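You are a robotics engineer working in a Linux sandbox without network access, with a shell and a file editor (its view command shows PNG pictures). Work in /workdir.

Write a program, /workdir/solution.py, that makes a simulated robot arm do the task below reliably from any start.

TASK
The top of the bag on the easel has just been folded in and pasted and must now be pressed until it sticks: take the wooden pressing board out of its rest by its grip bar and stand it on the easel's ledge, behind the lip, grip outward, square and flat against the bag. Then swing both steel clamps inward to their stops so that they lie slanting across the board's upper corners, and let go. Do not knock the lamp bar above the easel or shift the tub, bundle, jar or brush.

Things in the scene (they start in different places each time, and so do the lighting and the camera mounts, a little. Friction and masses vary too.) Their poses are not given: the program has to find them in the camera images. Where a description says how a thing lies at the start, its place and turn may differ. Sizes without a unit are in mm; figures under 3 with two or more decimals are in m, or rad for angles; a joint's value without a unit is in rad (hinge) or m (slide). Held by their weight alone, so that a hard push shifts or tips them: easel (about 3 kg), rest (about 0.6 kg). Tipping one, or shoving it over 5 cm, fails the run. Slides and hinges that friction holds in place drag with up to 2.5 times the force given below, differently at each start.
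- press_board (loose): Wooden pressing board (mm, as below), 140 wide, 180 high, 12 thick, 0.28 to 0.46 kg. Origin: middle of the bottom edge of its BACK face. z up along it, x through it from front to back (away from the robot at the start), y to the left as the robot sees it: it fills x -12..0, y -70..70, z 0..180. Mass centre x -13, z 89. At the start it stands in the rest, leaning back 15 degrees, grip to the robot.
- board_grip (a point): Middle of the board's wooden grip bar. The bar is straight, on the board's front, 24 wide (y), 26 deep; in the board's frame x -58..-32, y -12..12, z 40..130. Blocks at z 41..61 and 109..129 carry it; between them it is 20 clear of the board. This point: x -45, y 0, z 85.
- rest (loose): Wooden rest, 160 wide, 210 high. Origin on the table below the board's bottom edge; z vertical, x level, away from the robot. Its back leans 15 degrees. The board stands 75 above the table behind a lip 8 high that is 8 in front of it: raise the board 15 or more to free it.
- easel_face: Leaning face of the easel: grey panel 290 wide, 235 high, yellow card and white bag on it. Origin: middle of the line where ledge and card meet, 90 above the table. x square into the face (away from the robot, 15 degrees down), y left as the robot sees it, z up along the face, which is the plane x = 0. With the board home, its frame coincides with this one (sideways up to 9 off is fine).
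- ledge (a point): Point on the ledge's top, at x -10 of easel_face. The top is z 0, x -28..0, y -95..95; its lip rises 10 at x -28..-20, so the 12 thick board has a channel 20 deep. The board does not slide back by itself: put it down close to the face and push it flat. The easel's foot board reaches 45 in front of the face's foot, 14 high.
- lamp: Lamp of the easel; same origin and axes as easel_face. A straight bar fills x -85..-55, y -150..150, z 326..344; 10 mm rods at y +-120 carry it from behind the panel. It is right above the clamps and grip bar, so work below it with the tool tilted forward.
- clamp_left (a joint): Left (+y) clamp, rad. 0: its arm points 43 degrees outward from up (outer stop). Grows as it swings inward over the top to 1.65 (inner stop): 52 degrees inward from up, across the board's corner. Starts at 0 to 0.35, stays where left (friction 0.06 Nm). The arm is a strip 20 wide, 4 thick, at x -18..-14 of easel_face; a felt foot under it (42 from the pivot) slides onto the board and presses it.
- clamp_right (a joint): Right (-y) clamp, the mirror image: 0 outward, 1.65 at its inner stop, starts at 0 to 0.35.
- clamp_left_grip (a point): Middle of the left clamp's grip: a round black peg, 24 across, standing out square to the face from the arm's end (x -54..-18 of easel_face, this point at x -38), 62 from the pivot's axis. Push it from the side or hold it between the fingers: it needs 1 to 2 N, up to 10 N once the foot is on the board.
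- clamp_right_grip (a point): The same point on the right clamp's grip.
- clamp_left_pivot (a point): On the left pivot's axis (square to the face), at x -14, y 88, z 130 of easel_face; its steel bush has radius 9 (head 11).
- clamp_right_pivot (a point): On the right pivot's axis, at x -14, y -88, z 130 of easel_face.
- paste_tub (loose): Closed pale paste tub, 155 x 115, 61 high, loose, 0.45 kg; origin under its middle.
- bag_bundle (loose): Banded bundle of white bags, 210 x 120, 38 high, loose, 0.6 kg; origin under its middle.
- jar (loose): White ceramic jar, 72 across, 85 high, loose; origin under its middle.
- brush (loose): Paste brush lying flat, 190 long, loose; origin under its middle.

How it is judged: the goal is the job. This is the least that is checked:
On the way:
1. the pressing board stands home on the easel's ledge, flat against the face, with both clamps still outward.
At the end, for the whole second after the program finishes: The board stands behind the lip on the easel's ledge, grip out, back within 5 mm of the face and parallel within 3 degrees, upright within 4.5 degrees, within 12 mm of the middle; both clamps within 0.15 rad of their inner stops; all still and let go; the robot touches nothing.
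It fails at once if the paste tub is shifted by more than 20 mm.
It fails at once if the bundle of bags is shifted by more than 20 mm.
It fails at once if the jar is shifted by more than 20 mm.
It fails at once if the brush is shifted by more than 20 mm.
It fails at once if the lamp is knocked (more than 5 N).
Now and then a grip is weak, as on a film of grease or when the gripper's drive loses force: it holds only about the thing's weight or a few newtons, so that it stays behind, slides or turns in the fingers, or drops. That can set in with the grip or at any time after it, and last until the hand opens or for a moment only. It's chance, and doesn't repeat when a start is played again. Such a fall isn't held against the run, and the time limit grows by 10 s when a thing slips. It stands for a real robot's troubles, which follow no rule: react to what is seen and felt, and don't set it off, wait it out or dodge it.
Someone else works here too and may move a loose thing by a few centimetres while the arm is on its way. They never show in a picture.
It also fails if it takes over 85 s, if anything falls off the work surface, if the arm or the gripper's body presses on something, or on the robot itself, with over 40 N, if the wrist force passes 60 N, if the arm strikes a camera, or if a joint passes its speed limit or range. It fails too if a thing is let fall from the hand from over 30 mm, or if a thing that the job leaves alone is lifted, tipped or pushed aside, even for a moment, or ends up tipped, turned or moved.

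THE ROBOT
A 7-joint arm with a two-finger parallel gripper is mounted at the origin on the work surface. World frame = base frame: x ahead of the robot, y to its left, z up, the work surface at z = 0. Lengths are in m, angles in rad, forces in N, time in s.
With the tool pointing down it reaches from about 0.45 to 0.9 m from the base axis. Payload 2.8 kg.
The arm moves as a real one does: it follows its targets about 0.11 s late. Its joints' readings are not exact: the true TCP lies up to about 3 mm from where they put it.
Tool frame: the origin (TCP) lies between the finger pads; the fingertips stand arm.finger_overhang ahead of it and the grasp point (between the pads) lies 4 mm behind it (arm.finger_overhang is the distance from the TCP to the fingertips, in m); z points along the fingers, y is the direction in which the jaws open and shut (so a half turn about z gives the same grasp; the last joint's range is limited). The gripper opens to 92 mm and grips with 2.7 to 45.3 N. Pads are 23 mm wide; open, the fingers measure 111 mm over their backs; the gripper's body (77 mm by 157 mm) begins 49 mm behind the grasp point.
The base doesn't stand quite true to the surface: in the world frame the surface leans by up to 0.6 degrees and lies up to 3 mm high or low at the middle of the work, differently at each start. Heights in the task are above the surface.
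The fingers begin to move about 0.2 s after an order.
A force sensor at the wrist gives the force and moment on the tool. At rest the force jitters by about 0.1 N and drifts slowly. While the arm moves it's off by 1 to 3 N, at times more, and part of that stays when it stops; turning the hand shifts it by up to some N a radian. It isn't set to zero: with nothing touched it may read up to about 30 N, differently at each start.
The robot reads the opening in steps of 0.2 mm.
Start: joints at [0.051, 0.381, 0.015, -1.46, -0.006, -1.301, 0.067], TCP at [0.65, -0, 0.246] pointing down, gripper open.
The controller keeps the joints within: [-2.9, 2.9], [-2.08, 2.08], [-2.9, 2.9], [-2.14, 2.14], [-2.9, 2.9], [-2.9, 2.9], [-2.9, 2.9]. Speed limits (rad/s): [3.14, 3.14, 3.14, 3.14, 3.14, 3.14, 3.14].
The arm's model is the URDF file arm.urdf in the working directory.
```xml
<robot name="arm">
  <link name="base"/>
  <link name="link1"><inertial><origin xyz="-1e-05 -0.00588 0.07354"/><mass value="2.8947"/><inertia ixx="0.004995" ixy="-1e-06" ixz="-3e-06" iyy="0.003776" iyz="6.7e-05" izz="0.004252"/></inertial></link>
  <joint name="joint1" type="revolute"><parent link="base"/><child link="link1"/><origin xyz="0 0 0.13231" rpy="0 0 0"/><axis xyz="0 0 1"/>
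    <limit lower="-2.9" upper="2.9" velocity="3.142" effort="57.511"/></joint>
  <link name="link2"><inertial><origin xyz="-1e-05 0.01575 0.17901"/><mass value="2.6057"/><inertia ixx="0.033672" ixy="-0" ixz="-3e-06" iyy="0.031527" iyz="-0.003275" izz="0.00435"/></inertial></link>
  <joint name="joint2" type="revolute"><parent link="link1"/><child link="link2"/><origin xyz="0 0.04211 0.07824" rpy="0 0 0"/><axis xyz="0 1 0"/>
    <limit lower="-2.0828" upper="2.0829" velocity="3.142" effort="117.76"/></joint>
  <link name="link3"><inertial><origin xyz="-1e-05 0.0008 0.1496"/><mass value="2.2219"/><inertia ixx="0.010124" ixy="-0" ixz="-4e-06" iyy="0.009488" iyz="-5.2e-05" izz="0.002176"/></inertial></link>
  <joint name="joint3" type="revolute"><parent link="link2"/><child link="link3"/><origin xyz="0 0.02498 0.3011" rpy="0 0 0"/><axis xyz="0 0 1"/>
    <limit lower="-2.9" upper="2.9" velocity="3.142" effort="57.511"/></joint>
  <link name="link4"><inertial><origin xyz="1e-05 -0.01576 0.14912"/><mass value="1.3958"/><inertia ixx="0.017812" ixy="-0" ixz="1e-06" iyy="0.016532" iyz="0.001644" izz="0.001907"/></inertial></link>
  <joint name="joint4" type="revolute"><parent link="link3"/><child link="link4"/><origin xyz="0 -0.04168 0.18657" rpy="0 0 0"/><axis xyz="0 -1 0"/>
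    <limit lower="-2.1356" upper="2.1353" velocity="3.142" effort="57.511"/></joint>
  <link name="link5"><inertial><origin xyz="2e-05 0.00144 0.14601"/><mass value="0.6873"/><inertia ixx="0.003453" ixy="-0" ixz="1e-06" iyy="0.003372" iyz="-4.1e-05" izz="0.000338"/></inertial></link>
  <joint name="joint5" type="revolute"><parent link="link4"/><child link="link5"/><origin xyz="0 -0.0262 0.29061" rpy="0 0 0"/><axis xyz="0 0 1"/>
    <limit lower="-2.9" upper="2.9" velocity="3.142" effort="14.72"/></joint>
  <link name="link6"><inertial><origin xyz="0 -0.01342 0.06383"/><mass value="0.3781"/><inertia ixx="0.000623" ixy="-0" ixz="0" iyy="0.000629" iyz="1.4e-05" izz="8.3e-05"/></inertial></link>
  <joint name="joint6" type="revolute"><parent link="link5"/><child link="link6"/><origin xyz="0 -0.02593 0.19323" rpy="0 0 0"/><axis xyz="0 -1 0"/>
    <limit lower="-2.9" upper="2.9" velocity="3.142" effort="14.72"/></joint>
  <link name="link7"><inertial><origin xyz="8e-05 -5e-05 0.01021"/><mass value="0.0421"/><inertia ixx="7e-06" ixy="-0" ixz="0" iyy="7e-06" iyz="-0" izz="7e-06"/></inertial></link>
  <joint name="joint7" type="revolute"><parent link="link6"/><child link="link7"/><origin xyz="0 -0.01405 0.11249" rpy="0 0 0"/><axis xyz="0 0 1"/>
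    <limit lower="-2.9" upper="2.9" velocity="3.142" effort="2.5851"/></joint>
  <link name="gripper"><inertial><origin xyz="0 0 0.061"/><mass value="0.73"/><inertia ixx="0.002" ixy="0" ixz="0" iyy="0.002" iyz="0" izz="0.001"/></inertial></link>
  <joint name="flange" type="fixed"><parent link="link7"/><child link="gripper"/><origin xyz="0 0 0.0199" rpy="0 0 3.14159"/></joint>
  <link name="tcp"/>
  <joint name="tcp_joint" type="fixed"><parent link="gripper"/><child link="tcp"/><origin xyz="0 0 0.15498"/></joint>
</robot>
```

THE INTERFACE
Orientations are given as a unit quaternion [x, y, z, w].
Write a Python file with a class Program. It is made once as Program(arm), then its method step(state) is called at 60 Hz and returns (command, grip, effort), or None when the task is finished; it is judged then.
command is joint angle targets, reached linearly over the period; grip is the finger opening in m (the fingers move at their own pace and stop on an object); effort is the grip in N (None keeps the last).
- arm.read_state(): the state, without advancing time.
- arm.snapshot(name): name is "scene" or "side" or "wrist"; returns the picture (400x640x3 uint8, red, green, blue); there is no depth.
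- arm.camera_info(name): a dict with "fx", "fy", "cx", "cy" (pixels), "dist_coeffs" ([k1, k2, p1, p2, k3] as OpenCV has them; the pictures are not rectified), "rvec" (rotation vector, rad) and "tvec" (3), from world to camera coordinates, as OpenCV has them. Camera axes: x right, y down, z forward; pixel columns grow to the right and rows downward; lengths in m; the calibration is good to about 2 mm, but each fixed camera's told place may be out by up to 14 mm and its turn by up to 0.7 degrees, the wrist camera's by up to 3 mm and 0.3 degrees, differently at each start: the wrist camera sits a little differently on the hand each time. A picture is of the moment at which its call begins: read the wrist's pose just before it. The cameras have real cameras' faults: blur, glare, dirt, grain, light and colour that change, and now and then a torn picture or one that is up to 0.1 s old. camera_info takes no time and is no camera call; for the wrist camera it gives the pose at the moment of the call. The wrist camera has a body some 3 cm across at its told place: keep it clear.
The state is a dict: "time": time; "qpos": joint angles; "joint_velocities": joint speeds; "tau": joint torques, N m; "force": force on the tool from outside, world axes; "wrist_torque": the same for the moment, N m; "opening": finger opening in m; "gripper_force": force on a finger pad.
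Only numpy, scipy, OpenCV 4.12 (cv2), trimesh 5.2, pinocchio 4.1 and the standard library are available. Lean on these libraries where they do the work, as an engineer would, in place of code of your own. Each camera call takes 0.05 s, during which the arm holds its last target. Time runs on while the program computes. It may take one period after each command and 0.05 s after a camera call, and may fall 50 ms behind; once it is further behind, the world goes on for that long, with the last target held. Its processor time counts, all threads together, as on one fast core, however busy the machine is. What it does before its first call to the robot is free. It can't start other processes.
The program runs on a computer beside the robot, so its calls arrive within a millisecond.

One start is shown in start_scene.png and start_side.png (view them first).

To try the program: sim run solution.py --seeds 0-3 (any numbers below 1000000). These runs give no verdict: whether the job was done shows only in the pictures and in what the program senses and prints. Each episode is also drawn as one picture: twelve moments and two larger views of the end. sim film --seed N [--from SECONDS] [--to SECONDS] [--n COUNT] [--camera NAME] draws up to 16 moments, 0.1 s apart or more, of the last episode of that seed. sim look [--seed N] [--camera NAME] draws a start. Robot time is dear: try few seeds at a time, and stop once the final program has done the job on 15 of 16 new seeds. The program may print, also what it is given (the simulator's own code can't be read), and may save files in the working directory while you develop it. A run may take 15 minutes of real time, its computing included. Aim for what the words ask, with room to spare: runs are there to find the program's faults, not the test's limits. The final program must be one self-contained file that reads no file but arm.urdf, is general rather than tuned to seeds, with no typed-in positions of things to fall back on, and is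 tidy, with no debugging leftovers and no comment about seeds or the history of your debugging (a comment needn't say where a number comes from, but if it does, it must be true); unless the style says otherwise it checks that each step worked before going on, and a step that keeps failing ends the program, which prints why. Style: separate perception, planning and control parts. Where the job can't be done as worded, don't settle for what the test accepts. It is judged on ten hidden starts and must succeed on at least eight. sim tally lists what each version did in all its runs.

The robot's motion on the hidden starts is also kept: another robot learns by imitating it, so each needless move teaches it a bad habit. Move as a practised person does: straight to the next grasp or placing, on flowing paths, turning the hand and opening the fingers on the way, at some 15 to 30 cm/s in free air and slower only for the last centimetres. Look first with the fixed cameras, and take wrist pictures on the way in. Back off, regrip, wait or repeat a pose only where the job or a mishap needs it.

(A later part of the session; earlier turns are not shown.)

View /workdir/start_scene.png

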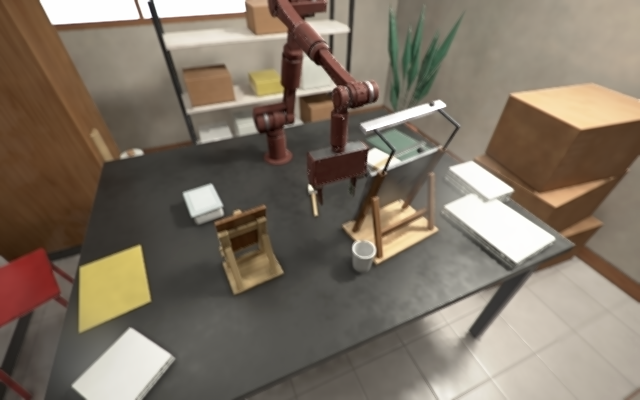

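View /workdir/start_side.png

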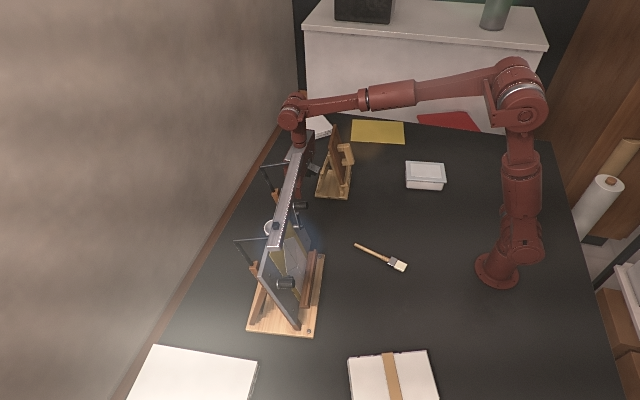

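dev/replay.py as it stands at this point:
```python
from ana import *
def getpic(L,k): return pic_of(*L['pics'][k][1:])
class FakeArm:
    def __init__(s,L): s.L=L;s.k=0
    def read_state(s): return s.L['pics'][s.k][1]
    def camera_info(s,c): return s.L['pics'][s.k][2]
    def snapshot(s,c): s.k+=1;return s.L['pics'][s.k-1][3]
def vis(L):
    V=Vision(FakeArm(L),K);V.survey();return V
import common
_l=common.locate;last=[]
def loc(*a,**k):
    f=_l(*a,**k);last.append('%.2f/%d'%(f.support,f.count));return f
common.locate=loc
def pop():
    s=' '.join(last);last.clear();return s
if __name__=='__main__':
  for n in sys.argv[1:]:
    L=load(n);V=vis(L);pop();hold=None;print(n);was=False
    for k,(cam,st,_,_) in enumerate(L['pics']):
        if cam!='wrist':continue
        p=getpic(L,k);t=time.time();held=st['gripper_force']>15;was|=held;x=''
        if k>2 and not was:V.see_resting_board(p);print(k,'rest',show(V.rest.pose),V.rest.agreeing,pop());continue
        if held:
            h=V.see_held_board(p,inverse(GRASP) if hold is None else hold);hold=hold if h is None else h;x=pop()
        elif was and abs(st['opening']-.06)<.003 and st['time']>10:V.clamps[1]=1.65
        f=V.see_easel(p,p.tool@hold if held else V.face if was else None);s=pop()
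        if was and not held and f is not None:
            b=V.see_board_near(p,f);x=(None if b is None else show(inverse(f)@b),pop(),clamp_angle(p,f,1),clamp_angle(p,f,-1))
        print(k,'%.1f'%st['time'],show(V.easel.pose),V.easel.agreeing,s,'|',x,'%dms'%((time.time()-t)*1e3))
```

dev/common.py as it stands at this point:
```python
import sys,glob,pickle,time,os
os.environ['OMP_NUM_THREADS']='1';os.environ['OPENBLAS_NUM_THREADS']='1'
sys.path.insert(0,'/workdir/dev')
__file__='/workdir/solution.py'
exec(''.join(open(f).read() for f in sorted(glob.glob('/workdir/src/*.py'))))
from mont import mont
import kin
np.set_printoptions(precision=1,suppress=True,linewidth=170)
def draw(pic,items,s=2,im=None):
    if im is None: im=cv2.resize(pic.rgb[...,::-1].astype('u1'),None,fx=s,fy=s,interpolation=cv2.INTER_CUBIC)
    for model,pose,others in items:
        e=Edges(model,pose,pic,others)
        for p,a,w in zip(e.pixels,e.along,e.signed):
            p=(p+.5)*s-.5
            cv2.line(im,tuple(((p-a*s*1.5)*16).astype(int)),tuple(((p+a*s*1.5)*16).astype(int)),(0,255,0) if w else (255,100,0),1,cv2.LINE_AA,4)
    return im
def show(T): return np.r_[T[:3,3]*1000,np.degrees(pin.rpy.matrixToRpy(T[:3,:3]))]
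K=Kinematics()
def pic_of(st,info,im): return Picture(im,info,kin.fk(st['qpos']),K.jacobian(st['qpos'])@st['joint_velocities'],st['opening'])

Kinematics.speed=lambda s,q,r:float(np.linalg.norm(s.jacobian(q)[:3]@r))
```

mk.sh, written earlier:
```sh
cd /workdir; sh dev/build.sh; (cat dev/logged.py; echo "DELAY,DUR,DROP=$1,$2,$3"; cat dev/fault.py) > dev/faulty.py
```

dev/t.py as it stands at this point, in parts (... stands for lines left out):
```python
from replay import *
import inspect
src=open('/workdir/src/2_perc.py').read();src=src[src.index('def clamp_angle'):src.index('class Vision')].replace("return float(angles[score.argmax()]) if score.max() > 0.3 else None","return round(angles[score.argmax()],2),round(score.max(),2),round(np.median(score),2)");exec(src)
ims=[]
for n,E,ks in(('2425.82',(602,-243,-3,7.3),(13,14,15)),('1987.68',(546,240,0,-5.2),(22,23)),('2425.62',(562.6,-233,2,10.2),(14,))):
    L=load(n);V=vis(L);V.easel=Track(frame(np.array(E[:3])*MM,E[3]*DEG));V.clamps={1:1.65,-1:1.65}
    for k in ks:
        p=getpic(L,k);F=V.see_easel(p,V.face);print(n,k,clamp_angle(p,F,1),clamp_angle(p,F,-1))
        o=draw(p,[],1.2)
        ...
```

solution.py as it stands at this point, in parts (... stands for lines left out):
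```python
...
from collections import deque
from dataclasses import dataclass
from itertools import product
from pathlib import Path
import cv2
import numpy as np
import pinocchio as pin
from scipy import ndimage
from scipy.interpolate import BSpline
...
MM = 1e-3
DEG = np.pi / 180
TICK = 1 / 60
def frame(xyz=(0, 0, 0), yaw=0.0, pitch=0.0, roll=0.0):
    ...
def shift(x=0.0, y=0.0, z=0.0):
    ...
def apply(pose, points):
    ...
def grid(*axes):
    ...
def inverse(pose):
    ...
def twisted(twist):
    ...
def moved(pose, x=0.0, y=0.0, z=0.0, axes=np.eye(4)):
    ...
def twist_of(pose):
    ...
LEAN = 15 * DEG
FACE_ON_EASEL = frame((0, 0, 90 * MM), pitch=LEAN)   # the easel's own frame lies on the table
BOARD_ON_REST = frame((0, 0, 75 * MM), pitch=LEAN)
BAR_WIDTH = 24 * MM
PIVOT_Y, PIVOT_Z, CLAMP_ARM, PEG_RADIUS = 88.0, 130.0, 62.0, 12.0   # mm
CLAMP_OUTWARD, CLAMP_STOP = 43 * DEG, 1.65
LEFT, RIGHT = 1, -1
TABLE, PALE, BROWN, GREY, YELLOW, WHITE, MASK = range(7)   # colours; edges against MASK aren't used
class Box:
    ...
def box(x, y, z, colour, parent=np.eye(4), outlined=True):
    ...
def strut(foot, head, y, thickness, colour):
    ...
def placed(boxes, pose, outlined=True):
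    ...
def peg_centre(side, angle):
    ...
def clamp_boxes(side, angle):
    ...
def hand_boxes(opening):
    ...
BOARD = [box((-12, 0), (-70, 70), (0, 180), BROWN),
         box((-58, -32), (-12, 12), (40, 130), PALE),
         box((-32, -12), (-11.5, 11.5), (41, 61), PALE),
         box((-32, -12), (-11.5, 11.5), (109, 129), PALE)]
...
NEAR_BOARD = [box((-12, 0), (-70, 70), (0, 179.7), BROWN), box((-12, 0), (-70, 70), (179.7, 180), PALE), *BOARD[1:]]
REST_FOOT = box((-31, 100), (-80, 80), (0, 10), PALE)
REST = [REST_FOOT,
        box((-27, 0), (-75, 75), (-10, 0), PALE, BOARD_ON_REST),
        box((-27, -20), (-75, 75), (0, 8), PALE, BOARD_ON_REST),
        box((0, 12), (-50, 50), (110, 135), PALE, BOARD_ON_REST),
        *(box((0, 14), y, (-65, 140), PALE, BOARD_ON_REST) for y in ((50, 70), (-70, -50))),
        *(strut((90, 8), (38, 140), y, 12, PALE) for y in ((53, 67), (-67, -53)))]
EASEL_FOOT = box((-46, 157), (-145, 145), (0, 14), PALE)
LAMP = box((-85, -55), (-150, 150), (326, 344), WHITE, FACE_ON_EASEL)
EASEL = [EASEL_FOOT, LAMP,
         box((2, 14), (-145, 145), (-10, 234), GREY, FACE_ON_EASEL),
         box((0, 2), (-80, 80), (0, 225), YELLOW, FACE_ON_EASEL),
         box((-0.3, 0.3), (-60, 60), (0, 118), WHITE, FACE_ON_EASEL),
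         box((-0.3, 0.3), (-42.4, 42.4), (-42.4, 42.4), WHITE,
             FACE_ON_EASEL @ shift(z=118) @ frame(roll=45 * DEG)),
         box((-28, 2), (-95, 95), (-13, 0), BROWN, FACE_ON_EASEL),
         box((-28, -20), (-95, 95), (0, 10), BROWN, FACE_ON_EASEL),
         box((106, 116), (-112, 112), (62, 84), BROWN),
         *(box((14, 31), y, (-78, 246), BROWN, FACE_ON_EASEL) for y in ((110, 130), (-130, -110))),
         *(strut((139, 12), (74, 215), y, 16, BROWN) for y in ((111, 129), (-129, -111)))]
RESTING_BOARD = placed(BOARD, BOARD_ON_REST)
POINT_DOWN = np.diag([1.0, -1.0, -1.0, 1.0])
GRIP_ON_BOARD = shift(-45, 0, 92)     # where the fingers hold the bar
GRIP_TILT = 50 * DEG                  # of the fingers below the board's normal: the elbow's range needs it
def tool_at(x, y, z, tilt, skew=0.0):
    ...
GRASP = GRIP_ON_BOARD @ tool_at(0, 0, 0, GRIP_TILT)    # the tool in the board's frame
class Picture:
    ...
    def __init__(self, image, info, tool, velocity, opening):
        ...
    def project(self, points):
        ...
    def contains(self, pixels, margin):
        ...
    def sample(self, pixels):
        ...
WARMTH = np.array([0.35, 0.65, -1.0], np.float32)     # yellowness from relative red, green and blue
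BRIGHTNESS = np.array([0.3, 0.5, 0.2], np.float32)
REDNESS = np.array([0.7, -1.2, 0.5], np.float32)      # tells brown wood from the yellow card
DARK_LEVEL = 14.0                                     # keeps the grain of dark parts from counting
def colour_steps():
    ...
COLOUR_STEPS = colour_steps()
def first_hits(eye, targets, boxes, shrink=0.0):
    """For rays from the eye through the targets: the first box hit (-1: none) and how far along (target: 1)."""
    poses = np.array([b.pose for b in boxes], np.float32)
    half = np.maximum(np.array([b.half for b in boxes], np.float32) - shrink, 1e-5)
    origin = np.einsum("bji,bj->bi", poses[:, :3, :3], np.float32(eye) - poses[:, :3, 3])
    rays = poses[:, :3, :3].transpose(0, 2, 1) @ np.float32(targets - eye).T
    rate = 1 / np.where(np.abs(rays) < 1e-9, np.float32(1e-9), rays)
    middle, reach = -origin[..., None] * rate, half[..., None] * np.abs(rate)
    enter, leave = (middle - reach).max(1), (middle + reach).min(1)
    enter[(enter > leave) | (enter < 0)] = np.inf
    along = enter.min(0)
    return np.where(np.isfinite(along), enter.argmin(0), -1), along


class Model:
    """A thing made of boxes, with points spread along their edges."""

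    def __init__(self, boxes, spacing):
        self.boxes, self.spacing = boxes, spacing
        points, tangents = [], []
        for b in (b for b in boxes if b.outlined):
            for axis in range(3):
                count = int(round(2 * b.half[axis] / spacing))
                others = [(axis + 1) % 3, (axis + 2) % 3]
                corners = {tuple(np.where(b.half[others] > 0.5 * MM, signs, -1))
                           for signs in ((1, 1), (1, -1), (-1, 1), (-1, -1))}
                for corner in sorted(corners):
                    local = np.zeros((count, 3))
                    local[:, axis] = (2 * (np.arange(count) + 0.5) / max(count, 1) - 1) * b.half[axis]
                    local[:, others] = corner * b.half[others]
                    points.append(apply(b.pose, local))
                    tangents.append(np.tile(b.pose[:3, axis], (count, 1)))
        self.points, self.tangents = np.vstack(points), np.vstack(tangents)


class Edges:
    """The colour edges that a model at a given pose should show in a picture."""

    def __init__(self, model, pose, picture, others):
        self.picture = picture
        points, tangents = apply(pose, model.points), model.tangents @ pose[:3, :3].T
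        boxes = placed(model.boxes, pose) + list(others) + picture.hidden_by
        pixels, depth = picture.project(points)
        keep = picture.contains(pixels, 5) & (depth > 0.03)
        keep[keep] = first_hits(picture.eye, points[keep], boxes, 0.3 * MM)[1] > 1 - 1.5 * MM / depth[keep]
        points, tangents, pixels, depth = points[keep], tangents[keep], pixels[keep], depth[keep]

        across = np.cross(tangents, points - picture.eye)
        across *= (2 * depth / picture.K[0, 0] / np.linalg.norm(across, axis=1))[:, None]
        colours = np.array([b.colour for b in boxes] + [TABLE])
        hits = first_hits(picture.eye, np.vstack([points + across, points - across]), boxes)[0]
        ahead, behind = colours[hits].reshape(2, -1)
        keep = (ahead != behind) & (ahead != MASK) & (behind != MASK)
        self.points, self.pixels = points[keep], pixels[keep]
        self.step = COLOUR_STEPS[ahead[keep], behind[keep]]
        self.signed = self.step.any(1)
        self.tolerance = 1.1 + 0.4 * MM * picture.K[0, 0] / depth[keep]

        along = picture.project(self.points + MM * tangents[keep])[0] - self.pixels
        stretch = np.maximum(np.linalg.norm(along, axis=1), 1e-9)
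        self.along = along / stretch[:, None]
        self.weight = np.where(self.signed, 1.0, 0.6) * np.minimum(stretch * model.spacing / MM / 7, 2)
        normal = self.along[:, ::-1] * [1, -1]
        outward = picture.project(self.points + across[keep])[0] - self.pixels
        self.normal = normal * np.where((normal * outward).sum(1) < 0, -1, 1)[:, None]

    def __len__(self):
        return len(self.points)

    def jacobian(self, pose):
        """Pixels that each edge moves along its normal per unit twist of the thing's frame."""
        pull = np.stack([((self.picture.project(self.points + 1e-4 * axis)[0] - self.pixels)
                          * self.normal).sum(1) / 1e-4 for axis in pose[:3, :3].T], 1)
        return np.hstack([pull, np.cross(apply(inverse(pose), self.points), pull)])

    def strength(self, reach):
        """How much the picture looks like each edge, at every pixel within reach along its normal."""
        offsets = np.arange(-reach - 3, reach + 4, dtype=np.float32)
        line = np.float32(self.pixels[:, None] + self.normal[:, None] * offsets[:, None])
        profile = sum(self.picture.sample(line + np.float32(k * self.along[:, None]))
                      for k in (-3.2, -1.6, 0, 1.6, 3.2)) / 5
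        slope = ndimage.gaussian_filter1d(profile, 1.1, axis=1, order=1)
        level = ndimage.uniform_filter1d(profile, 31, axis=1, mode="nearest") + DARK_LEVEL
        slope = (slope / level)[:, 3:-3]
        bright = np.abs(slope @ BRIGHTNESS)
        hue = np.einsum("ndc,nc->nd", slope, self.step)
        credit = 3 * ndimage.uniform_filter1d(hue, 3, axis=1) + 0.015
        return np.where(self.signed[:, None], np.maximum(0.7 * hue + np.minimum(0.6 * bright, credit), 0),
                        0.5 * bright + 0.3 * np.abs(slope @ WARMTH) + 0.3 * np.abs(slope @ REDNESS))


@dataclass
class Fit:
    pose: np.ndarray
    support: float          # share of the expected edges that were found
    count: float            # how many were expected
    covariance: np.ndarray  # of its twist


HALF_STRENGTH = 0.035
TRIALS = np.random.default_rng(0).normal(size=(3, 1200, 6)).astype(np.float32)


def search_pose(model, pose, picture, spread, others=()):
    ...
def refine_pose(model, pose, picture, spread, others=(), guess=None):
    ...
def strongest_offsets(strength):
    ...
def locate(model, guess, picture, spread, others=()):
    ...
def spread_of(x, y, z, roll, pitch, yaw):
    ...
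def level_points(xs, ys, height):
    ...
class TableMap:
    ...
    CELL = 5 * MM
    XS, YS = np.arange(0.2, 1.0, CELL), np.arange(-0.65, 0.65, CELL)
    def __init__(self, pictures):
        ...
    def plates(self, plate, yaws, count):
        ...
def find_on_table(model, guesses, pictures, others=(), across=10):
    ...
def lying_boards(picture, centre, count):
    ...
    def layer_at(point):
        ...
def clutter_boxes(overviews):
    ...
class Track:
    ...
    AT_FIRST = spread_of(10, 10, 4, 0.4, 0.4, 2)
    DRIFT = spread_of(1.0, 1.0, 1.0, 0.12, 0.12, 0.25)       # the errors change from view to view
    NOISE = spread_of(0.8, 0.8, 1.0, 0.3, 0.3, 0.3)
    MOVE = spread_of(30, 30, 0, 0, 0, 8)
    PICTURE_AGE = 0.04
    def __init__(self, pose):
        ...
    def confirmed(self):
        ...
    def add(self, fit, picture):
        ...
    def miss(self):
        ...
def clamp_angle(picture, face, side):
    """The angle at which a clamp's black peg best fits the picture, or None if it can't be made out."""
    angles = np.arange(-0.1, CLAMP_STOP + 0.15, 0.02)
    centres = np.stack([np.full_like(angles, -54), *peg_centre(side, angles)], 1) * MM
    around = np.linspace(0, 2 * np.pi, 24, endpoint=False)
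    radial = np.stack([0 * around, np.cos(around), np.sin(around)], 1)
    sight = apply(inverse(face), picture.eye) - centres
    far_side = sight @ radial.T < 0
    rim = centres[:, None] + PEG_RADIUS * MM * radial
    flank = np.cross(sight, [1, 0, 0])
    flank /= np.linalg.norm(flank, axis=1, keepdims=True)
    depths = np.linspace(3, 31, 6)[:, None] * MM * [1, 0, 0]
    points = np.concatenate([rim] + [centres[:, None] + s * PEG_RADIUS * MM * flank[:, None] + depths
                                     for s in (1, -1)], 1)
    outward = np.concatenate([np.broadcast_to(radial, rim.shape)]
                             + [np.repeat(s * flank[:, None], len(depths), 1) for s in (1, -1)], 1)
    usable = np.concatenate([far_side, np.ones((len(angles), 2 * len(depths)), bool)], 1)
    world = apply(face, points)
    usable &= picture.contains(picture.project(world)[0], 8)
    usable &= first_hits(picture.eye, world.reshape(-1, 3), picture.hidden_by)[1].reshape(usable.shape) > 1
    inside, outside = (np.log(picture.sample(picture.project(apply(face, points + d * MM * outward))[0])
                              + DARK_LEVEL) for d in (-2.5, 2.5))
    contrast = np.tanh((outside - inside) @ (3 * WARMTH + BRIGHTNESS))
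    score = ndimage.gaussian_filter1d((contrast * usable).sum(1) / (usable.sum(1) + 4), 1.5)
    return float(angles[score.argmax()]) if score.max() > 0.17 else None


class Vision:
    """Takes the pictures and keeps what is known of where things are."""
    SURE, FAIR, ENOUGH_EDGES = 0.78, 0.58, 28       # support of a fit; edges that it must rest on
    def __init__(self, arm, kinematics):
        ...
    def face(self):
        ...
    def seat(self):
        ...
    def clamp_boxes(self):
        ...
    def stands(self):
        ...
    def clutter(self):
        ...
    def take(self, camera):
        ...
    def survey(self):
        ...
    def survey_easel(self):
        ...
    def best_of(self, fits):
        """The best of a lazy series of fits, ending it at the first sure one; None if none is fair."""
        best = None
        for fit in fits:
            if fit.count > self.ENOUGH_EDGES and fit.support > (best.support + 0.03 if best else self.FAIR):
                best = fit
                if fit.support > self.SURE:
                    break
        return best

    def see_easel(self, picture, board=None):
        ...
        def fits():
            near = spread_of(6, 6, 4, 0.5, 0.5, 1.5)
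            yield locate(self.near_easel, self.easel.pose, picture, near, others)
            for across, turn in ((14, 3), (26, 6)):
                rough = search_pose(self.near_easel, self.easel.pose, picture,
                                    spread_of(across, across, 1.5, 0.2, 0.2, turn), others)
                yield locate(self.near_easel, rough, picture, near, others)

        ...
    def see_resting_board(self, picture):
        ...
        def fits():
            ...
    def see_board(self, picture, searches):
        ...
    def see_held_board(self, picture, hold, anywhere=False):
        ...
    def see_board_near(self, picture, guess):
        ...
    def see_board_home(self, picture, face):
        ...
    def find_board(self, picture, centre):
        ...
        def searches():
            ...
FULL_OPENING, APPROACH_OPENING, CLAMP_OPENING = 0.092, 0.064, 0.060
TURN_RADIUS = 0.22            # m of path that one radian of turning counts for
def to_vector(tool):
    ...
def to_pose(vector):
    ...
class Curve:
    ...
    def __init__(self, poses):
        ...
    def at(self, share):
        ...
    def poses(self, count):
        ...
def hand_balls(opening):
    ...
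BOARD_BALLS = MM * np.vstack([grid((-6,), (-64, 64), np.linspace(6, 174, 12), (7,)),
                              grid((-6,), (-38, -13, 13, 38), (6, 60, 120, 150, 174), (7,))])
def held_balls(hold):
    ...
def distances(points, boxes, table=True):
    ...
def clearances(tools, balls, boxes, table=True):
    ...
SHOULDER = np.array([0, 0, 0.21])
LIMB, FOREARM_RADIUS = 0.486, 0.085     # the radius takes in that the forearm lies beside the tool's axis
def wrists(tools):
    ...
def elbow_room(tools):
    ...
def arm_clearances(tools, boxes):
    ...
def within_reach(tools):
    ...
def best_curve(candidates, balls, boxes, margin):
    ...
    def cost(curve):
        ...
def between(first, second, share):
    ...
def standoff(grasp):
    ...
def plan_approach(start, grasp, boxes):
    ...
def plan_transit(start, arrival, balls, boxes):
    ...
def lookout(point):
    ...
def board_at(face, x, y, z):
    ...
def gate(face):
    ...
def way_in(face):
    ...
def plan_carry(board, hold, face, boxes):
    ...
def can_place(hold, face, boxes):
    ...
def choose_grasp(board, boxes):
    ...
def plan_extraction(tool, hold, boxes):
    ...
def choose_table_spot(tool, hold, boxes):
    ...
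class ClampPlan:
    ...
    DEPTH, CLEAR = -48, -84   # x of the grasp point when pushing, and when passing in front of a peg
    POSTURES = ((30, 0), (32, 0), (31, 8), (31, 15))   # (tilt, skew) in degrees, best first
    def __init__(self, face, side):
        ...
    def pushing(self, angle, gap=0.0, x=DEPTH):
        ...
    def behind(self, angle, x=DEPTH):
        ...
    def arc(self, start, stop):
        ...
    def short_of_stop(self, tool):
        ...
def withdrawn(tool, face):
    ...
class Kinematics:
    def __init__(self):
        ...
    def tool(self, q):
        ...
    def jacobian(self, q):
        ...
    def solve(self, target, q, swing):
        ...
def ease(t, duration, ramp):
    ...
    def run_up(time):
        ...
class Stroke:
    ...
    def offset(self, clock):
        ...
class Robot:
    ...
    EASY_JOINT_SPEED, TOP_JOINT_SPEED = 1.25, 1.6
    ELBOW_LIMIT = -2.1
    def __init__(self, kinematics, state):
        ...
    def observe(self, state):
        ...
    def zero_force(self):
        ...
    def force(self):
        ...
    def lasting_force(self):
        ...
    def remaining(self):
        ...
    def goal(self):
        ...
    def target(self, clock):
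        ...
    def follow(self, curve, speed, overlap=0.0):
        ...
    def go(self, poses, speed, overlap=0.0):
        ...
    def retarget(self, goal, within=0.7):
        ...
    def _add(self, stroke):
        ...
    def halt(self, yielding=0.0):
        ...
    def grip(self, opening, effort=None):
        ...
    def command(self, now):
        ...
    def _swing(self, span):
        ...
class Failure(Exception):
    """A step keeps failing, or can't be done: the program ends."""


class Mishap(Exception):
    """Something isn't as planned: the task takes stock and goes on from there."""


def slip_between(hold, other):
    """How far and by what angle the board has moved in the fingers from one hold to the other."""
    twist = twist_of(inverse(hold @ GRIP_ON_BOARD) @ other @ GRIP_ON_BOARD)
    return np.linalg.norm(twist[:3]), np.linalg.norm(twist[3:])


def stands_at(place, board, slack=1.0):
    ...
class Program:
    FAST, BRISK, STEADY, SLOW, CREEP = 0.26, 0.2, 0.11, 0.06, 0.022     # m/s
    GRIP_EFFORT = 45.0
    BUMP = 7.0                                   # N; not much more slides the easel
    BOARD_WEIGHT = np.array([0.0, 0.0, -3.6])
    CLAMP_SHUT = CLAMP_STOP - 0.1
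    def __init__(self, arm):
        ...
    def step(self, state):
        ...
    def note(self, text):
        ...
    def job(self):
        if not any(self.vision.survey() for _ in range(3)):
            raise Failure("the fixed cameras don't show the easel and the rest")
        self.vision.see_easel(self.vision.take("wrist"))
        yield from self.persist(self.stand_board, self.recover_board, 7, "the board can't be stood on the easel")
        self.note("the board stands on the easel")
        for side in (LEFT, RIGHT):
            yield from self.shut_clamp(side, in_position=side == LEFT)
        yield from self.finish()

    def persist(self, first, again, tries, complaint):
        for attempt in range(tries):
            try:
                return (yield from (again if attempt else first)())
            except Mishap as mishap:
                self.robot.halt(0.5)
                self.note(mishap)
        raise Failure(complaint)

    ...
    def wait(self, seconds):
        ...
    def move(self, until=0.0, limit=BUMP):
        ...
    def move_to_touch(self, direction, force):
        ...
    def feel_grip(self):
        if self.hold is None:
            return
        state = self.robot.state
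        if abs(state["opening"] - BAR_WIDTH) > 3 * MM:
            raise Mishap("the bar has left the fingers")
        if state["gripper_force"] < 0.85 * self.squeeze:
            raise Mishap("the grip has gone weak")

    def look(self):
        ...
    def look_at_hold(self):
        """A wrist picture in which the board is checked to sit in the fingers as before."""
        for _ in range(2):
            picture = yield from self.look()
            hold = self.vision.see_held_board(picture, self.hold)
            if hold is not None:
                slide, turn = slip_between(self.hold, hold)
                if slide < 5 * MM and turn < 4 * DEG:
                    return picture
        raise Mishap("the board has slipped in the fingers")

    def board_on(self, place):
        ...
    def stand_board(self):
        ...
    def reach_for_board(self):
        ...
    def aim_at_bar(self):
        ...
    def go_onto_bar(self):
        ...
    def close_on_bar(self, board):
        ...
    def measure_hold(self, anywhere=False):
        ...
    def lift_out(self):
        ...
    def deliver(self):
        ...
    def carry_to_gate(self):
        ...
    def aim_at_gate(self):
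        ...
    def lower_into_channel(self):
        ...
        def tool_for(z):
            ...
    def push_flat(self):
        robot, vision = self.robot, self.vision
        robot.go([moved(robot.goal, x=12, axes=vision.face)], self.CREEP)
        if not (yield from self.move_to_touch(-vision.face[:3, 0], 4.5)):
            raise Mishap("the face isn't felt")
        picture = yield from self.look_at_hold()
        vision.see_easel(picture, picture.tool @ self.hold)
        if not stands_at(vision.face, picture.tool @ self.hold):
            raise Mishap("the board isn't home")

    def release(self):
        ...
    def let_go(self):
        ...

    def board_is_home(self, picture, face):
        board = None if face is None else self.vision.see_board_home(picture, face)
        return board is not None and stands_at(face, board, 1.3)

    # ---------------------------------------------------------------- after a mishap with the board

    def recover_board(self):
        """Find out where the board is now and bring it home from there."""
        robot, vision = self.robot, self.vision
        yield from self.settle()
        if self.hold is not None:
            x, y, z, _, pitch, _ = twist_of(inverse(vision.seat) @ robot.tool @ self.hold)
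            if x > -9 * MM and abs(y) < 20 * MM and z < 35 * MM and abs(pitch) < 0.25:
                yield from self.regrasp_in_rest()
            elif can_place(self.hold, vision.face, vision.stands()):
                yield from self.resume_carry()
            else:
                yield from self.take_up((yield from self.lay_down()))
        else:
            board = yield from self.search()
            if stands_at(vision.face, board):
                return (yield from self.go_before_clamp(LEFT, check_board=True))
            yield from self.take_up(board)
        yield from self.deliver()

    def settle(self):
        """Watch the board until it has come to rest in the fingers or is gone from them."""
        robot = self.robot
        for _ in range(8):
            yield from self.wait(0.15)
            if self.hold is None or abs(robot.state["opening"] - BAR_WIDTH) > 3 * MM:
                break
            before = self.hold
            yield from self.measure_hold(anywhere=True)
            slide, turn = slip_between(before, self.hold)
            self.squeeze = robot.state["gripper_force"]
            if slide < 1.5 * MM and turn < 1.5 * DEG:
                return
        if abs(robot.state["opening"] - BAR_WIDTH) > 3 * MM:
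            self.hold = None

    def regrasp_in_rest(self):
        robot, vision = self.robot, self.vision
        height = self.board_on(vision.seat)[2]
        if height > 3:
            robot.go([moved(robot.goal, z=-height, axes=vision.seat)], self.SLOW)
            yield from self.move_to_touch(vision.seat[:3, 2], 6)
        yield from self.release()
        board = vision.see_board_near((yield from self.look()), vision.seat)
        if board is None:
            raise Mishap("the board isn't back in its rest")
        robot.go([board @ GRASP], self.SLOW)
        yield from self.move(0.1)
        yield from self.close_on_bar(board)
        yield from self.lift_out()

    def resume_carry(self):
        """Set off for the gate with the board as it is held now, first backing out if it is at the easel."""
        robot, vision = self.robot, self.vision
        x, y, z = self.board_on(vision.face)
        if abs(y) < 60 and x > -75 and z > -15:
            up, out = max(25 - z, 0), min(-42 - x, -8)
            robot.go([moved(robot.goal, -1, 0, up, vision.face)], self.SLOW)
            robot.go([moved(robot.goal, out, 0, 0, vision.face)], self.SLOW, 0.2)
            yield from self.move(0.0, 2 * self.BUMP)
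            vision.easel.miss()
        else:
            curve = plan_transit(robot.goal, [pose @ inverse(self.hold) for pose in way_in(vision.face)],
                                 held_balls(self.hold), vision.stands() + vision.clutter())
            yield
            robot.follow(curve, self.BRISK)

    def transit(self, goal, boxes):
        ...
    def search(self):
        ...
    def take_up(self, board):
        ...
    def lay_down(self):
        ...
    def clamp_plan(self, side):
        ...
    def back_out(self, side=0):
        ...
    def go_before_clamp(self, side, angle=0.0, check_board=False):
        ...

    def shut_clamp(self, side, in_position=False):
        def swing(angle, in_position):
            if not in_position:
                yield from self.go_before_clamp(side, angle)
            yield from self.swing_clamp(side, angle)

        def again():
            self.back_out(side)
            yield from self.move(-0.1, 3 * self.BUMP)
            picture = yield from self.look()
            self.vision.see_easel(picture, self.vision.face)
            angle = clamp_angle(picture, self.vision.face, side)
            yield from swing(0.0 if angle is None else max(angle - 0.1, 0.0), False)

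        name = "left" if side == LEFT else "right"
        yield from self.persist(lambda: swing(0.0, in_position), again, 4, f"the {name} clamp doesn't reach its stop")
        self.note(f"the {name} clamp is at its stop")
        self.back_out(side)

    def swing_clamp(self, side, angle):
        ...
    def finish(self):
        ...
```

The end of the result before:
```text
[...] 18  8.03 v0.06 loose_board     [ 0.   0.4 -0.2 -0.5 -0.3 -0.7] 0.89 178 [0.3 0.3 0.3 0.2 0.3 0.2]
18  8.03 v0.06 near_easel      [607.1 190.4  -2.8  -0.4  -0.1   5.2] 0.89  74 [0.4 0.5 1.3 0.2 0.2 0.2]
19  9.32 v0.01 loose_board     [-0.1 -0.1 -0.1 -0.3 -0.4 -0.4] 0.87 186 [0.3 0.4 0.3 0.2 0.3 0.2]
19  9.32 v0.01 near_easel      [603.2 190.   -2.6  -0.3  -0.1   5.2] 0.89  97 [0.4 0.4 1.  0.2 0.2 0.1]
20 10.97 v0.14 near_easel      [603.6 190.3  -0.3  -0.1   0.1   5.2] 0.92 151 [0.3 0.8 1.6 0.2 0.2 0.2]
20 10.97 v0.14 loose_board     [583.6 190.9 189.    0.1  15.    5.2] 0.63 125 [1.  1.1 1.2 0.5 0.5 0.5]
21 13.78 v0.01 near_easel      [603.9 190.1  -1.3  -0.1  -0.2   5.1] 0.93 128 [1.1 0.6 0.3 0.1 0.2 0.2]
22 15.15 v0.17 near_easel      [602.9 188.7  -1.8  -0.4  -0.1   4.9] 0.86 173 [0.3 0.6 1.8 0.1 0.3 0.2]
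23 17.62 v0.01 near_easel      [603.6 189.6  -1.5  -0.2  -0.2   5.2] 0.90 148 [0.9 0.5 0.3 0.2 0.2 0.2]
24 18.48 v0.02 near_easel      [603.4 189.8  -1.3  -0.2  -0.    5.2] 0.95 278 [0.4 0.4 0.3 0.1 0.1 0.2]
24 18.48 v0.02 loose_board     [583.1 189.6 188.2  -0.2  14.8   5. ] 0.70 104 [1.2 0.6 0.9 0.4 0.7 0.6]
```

```bash
cd /workdir/dev && python3 - <<'E'
from replay import *
L=load('4265.39');V=vis(L);ims=[]
for k in (11,12):
    p=getpic(L,k);b=p.tool@inverse(GRASP);V.easel=Track(frame((.6231,.1853,-.002),yaw=3.9*DEG))
    print(apply(inverse(V.face),b[:3,3])*1e3,p.velocity*1e3)
    o=V.clamp_boxes()+placed(BOARD,b)
    for g in (V.easel.pose,frame((.600,.1916,-.002),yaw=4.1*DEG),frame((.604,.197,-.002),yaw=4.1*DEG)):
        f=locate(V.near_easel,g,p,spread_of(6,6,4,.5,.5,1.5),o);print(show(f.pose),'%.2f %d'%(f.support,f.count));ims.append(draw(p,[(V.near_easel,f.pose,o)],1))
mont(ims,3,'/workdir/pics/b.png')
E
```

View /workdir/pics/b.png

View /workdir/pics/a.png

```text
[-60.   -5.6  22.9] [123.9  59.2 -54.4 -10.1   8.5 -10.3]
[625.6 177.7  -3.1   0.1   0.1   4. ] 0.57 37
[603.9 194.2  -2.   -0.2   0.2   4.1] 0.92 91
[603.9 194.3  -2.2  -0.2   0.2   4.2] 0.93 91
[-37.1  -3.   20.8] [  33.2   12.3  -19.1  115.7   69.2 -272.3]
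[613.2 192.2  -1.6   0.1  -0.1   4.2] 0.58 85
[600.1 191.7  -1.8  -0.2  -0.1   4.2] 0.89 86
[600.1 191.8  -1.8  -0.2  -0.1   4.2] 0.89 87
```

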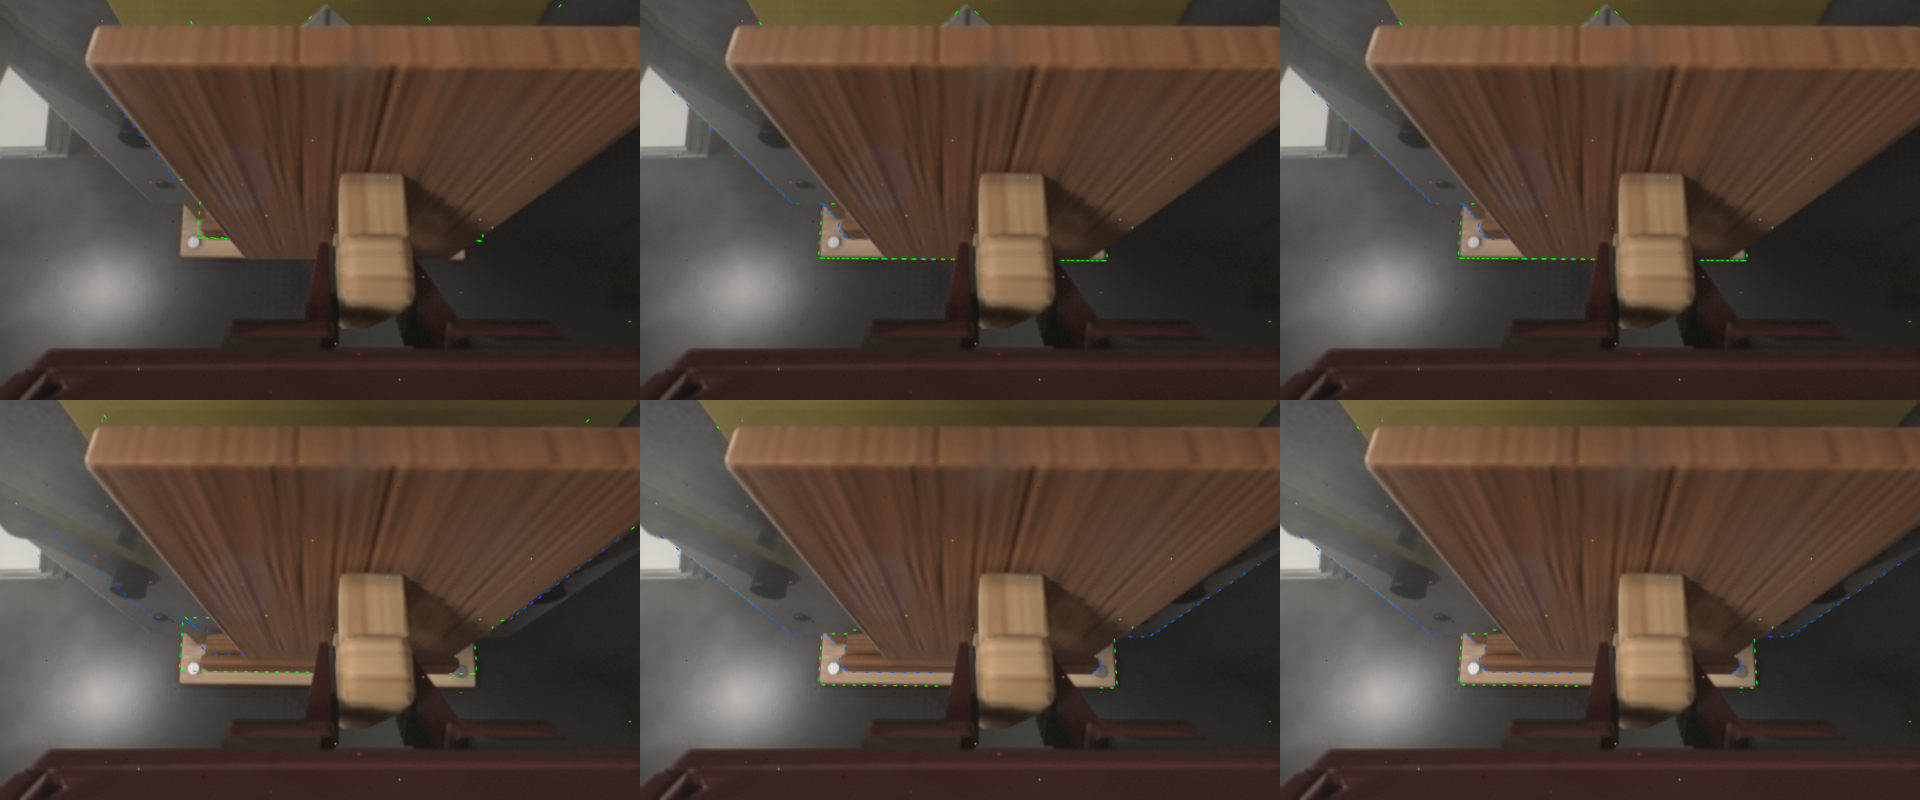

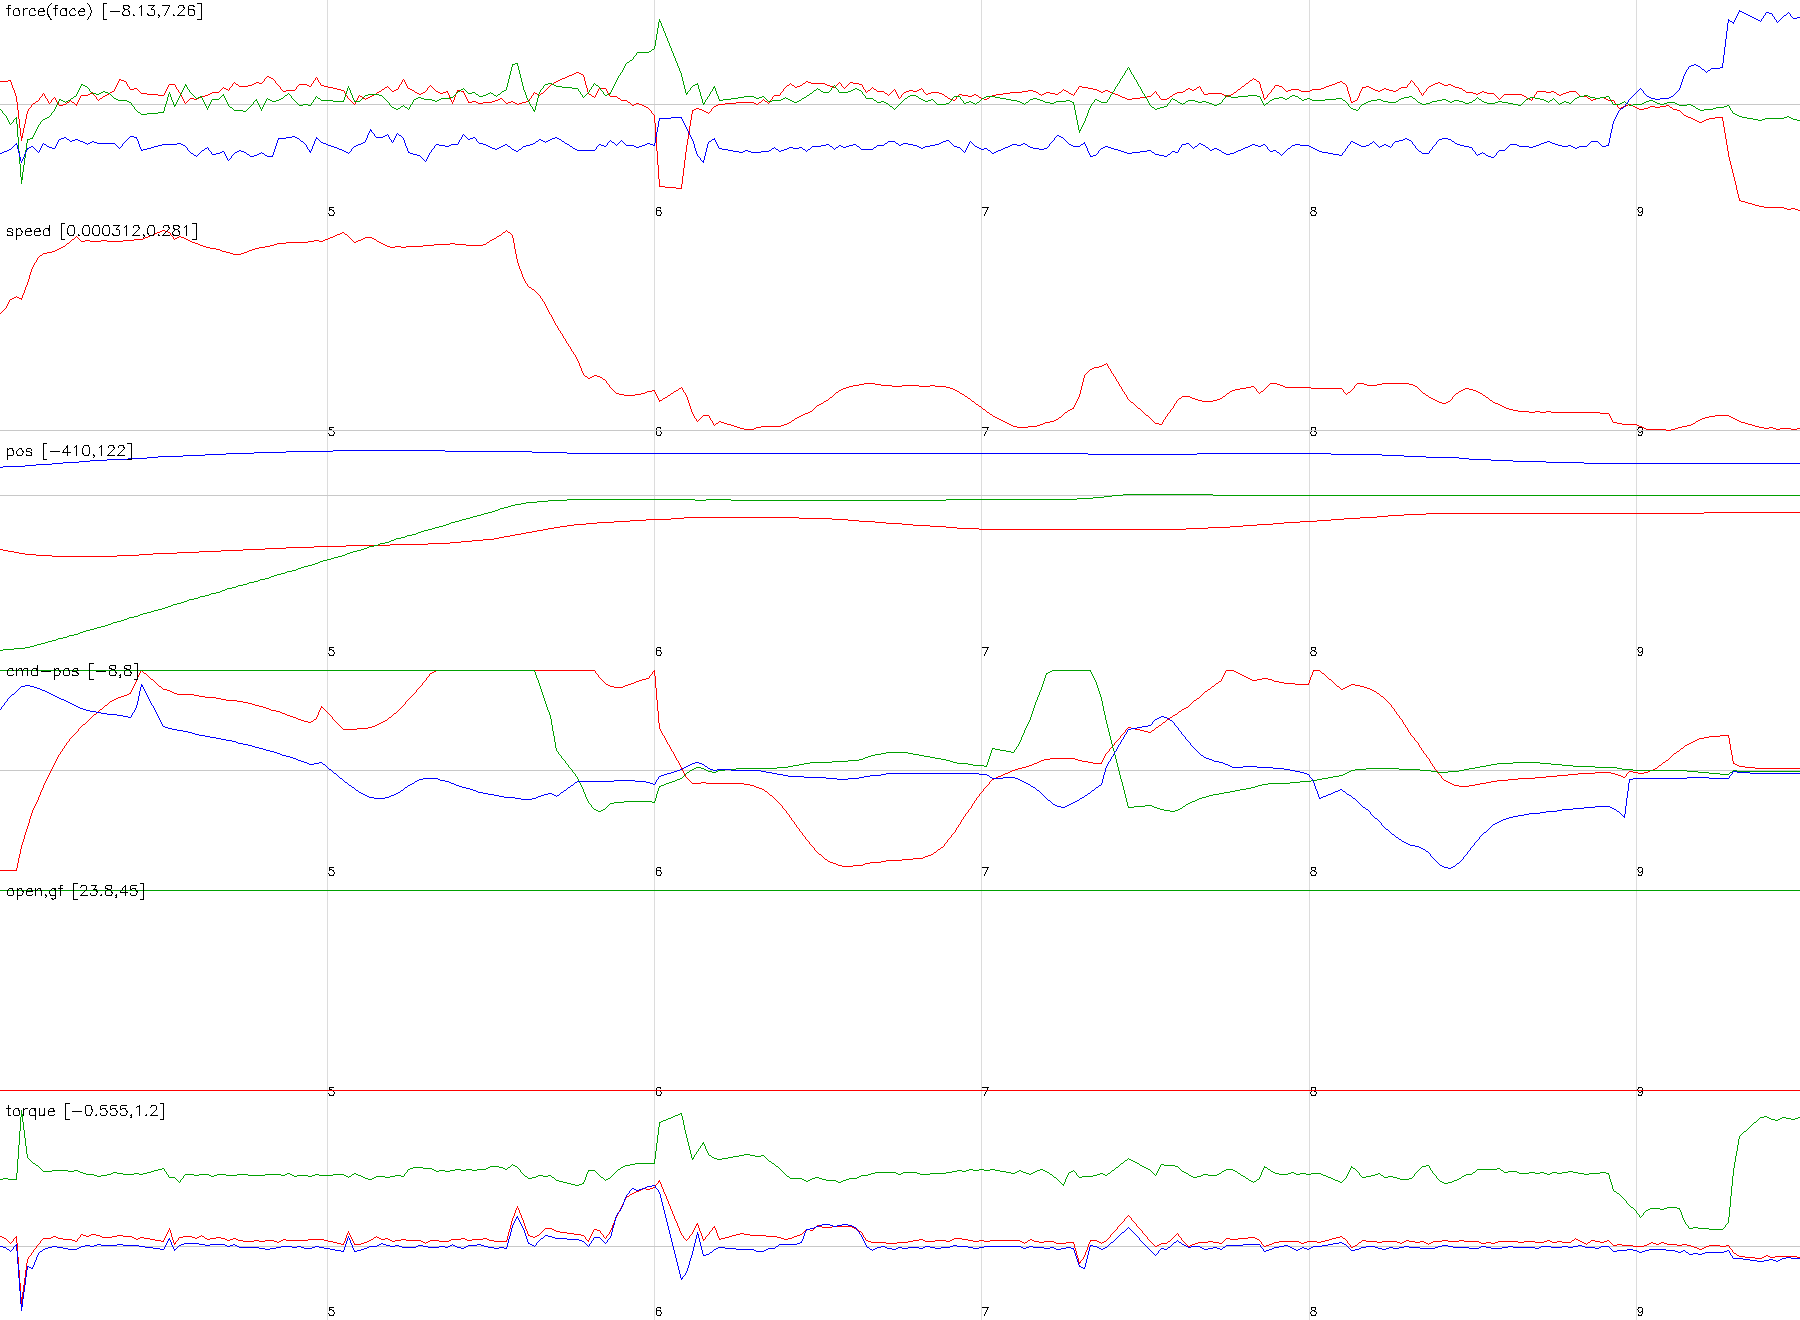

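```bash
cd /workdir/dev && cat > gate.py <<'E'
from replay import *
import common
near=spread_of(6,6,4,.5,.5,1.5)
cases=[]
for f in sorted(glob.glob('/workdir/data/run*'))[-10:]:
    L=load(f);V=vis(L);best={}
    for k,n,g,p,s,c,sg in L['fits']:
        if n=='near_easel' and s>.8 and L['pics'][k][1]['gripper_force']>40:best[k]=p
    if '4265.39' in f:best[11]=frame((.604,.194,-.002),yaw=4.1*DEG)
    for k,p in list(best.items())[:5]:
        pic=getpic(L,k);h=[P for kk,n,g,P,s,c,sg in L['fits'] if kk==k and n=='loose_board'][0]@inverse(GRIP_ON_BOARD)
        x,y,z=apply(inverse(p@FACE_ON_EASEL),h[:3,3])*1e3
        if abs(y)<30:cases.append((pic,h,p,x))
print(len(cases),[int(c[3]) for c in cases])
def run(V,pic,h,plan,pad,sure):
    others=V.clamp_boxes()+placed(BOARD,h);best=None;n=0
    for off,across,turn in plan:
        g=V.easel.pose@shift(x=off)
        if across:g=search_pose(V.near_easel,g,pic,spread_of(across,across,1.5,.2,.2,turn),others)
        f=locate(V.near_easel,g,pic,near,others);f.support*=f.count/(f.count+pad);n+=1
        if f.count>28 and f.support>(best.support+.03 if best else .58*90/(90+pad)):
            best=f
            if f.support>sure:break
    return best,n
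for name,plan,pad,sure in [('old',[(0,0,0),(0,14,3),(0,26,6)],0,.78),('pad',[(0,0,0),(0,14,3),(0,26,6)],6,.75),('pad-14',[(0,0,0),(-14,14,3),(0,26,6)],6,.75),('pad-14b',[(0,0,0),(-14,14,3),(0,20,4)],6,.75),('4',[(0,0,0),(-15,14,3),(8,14,3),(0,26,6)],6,.75)]:
    rng=np.random.default_rng(1);R=[]
    for pic,h,p,x in cases:
        for j in range(9):
            a=rng.uniform(0,6.28);r=rng.uniform(15,30) if j else 2
            V.easel=Track(p@frame((r*np.cos(a)*MM,r*np.sin(a)*MM,0),yaw=rng.normal()*.5*DEG));t=time.time()
            f,n=run(V,pic,h,plan,pad,sure);R.append((j,2 if f is None else int(np.linalg.norm((f.pose-p)[:2,3])>.006),n,time.time()-t))
    R=np.array(R);m=R[:,0]>0;print(name,'moved ok/wrong/none',np.bincount(R[m,1].astype(int),minlength=3),'still',np.bincount(R[~m,1].astype(int),minlength=3),'n %.2f %.2f t %.3f'%(R[m,2].mean(),R[~m,2].mean(),R[:,3].max()))
E
python3 gate.py
```

```text
30 [-56, -37, -18, -37, -17, 1, -37, -23, -61, -196, -129, -69, -35, -54, -36, 0, -61, -35, -21, -53, -36, -23, -64, -22, -25, -60, -36, -14, -42, -44]
Traceback (most recent call last):
  File "/workdir/dev/gate.py", line 31, in <module>
    f,n=run(V,pic,h,plan,pad,sure);R.append((j,2 if f is None else int(np.linalg.norm((f.pose-p)[:2,3])>.006),n,time.time()-t))
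        ~~~^^^^^^^^^^^^^^^^^^^^^^^
  File "/workdir/dev/gate.py", line 20, in run
    f=locate(V.near_easel,g,pic,near,others);f.support*=f.count/(f.count+pad);n+=1
                                                        ~~~~~~~^^~~~~~~~~~~~~
ZeroDivisionError: float division by zero
```

```bash
cd /workdir/dev && sed -i 's|f.count/(f.count+pad)|f.count/(f.count+pad+1e-9)|' gate.py && python3 gate.py
```

```text
30 [-56, -37, -18, -37, -17, 1, -37, -23, -61, -196, -129, -69, -35, -54, -36, 0, -61, -35, -21, -53, -36, -23, -64, -22, -25, -60, -36, -14, -42, -44]
old moved ok/wrong/none [202   9  29] still [28  0  2] n 1.82 1.20 t 0.031
pad moved ok/wrong/none [201   9  30] still [28  0  2] n 1.87 1.27 t 0.041
pad-14 moved ok/wrong/none [210   4  26] still [28  0  2] n 1.94 1.27 t 0.048
pad-14b moved ok/wrong/none [211   4  25] still [28  0  2] n 1.94 1.27 t 0.043
4 moved ok/wrong/none [218   3  19] still [28  0  2] n 2.08 1.40 t 0.050
```

```bash
cd /workdir && python3 - <<'E'
p='src/2_perc.py';s=open(p).read()
s=s.replace('''    covariance: np.ndarray  # of its twist
''','''    covariance: np.ndarray  # of its twist

    @property
    def merit(self):
        """The support, discounted where it rests on few edges."""
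        return self.support * self.count / (self.count + 6)
''')
s=s.replace("SURE, FAIR, ENOUGH_EDGES = 0.78, 0.58, 28       # support of a fit;","SURE, FAIR, ENOUGH_EDGES = 0.75, 0.55, 28       # merit of a fit;")
s=s.replace("fit.support > (best.support + 0.03 if best else self.FAIR)","fit.merit > (best.merit + 0.03 if best else self.FAIR)").replace("if fit.support > self.SURE","if fit.merit > self.SURE")
s=s.replace('''            for across, turn in ((14, 3), (26, 6)):
                rough = search_pose(self.near_easel, self.easel.pose, picture,
''','''            for ahead, across, turn in ((-15, 14, 3), (8, 14, 3), (0, 26, 6)):
                rough = search_pose(self.near_easel, self.easel.pose @ shift(x=ahead), picture,
''')
open(p,'w').write(s)

p='src/5_task.py';s=open(p).read()
s=s.replace('''def slip_between(''','''class Slip(Mishap):
    """The grip doesn't hold, or didn't for a moment."""


def slip_between(''')
s=s.replace('''        for attempt in range(tries):
            try:
                return (yield from (again if attempt else first)())
            except Mishap as mishap:
                self.robot.halt(0.5)
                self.note(mishap)
''','''        """Run the routine first, and after each mishap the routine that again(mishap) gives."""
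        routine = first
        for _ in range(tries):
            try:
                return (yield from routine)
            except Mishap as mishap:
                self.robot.halt(0.5)
                self.note(mishap)
                routine = again(mishap)
''')
s=s.replace("self.persist(self.stand_board, self.recover_board","self.persist(self.stand_board(), self.recover_board")
s=s.replace("self.persist(lambda: swing(0.0, in_position), again","self.persist(swing(0.0, in_position), again").replace("        def again():","        def again(_):")
for m in("the bar has left the fingers","the grip has gone weak","the board has slipped in the fingers"):s=s.replace('Mishap("%s")'%m,'Slip("%s")'%m)
s=s.replace('''        if not (yield from self.move_to_touch(-vision.face[:3, 0], 4.5)):
            raise Mishap("the face isn't felt")
        picture = yield from self.look_at_hold()
''','''        felt = yield from self.move_to_touch(-vision.face[:3, 0], 4.5)
        picture = yield from self.look_at_hold()
        if not felt:
            raise Mishap("the face isn't felt")
''')
old=s[s.index("    def recover_board(self):"):s.index("    def settle(self):")]
new='''    def recover_board(self, mishap):
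        """Find out where the board is now and bring it home from there."""
        vision = self.vision
        yield from self.settle()
        if self.hold is None:
            board = yield from self.search()
            if stands_at(vision.face, board):
                return (yield from self.go_before_clamp(LEFT, check_board=True))
            yield from self.take_up(board)
        elif self.behind_lip(vision.seat):
            yield from self.regrasp_on(vision.seat)
            yield from self.lift_out()
        elif self.behind_lip(vision.face) and isinstance(mishap, Slip):
            yield from self.regrasp_on(vision.face)
            yield from self.push_flat()
            return (yield from self.let_go())
        elif can_place(self.hold, vision.face, vision.stands()):
            yield from self.resume_carry()
        else:
            yield from self.take_up((yield from self.lay_down()))
        yield from self.deliver()

    def behind_lip(self, place):
        """Whether the held board would stand in this place if it were set straight down."""
        x, y, z, _, pitch, _ = twist_of(inverse(place) @ self.robot.tool @ self.hold)
        return -9 * MM < x < 10 * MM and abs(y) < 20 * MM and -10 * MM < z < 35 * MM and abs(pitch) < 0.25

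'''
s=s.replace(old,new)
old=s[s.index("    def regrasp_in_rest"):s.index("    def resume_carry")]
new='''    def regrasp_on(self, place):
        """Set the board down in the rest or on the ledge, let go and grip it anew."""
        robot = self.robot
        height = self.board_on(place)[2]
        if height > 3:
            robot.go([moved(robot.goal, z=-height, axes=place)], self.SLOW)
            yield from self.move_to_touch(place[:3, 2], 6)
            yield from self.measure_hold()
            if self.board_on(place)[2] > 7:
                raise Mishap("the board has come down on the lip")
        yield from self.release()
        board = self.vision.see_board_near((yield from self.look()), place)
        if board is None:
            raise Mishap("the board doesn't stand where it was set down")
        robot.go([board @ GRASP], self.SLOW)
        yield from self.move(0.1)
        yield from self.close_on_bar(board)

'''
s=s.replace(old,new)
open(p,'w').write(s)
E
sh dev/mk.sh 3.75 99 0; awk 'length>120{print FNR": "length}' solution.py; sim run dev/faulty.py --seeds 101
```

```text
seed 101: ran (34.17 s, 1.12 s of it while the program computed)
  peaks (forces smoothed over 0.04 s; joint_speed as a share of its limit): {'wrist_N': 10.83, 'joint_speed': 0.35}
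  printed:
      2.9 s  the grip has gone weak
      6.5 s  the grip has gone weak
           push_flat True [ 1.9 -0.9 -3.  -0.1 -1.8  0.1]
           board_is_home True [-0.1  1.  -2.   0.3 -0.4  0.2]
     25.2 s  the board stands on the easel
          angle 1 1.58
     27.8 s  the left clamp is at its stop
          angle -1 1.62
     32.0 s  the right clamp is at its stop
           board_is_home True [ 0.5 -1.3 -1.4 -0.1 -0.1  0.1]
          angle 1 1.66
          angle -1 1.66
     32.8 s  done
    /workdir/data/run_1799224479.40.pkl
seed 101 drawn, picture: /workdir/pics/film_40_101.png
1 run
```

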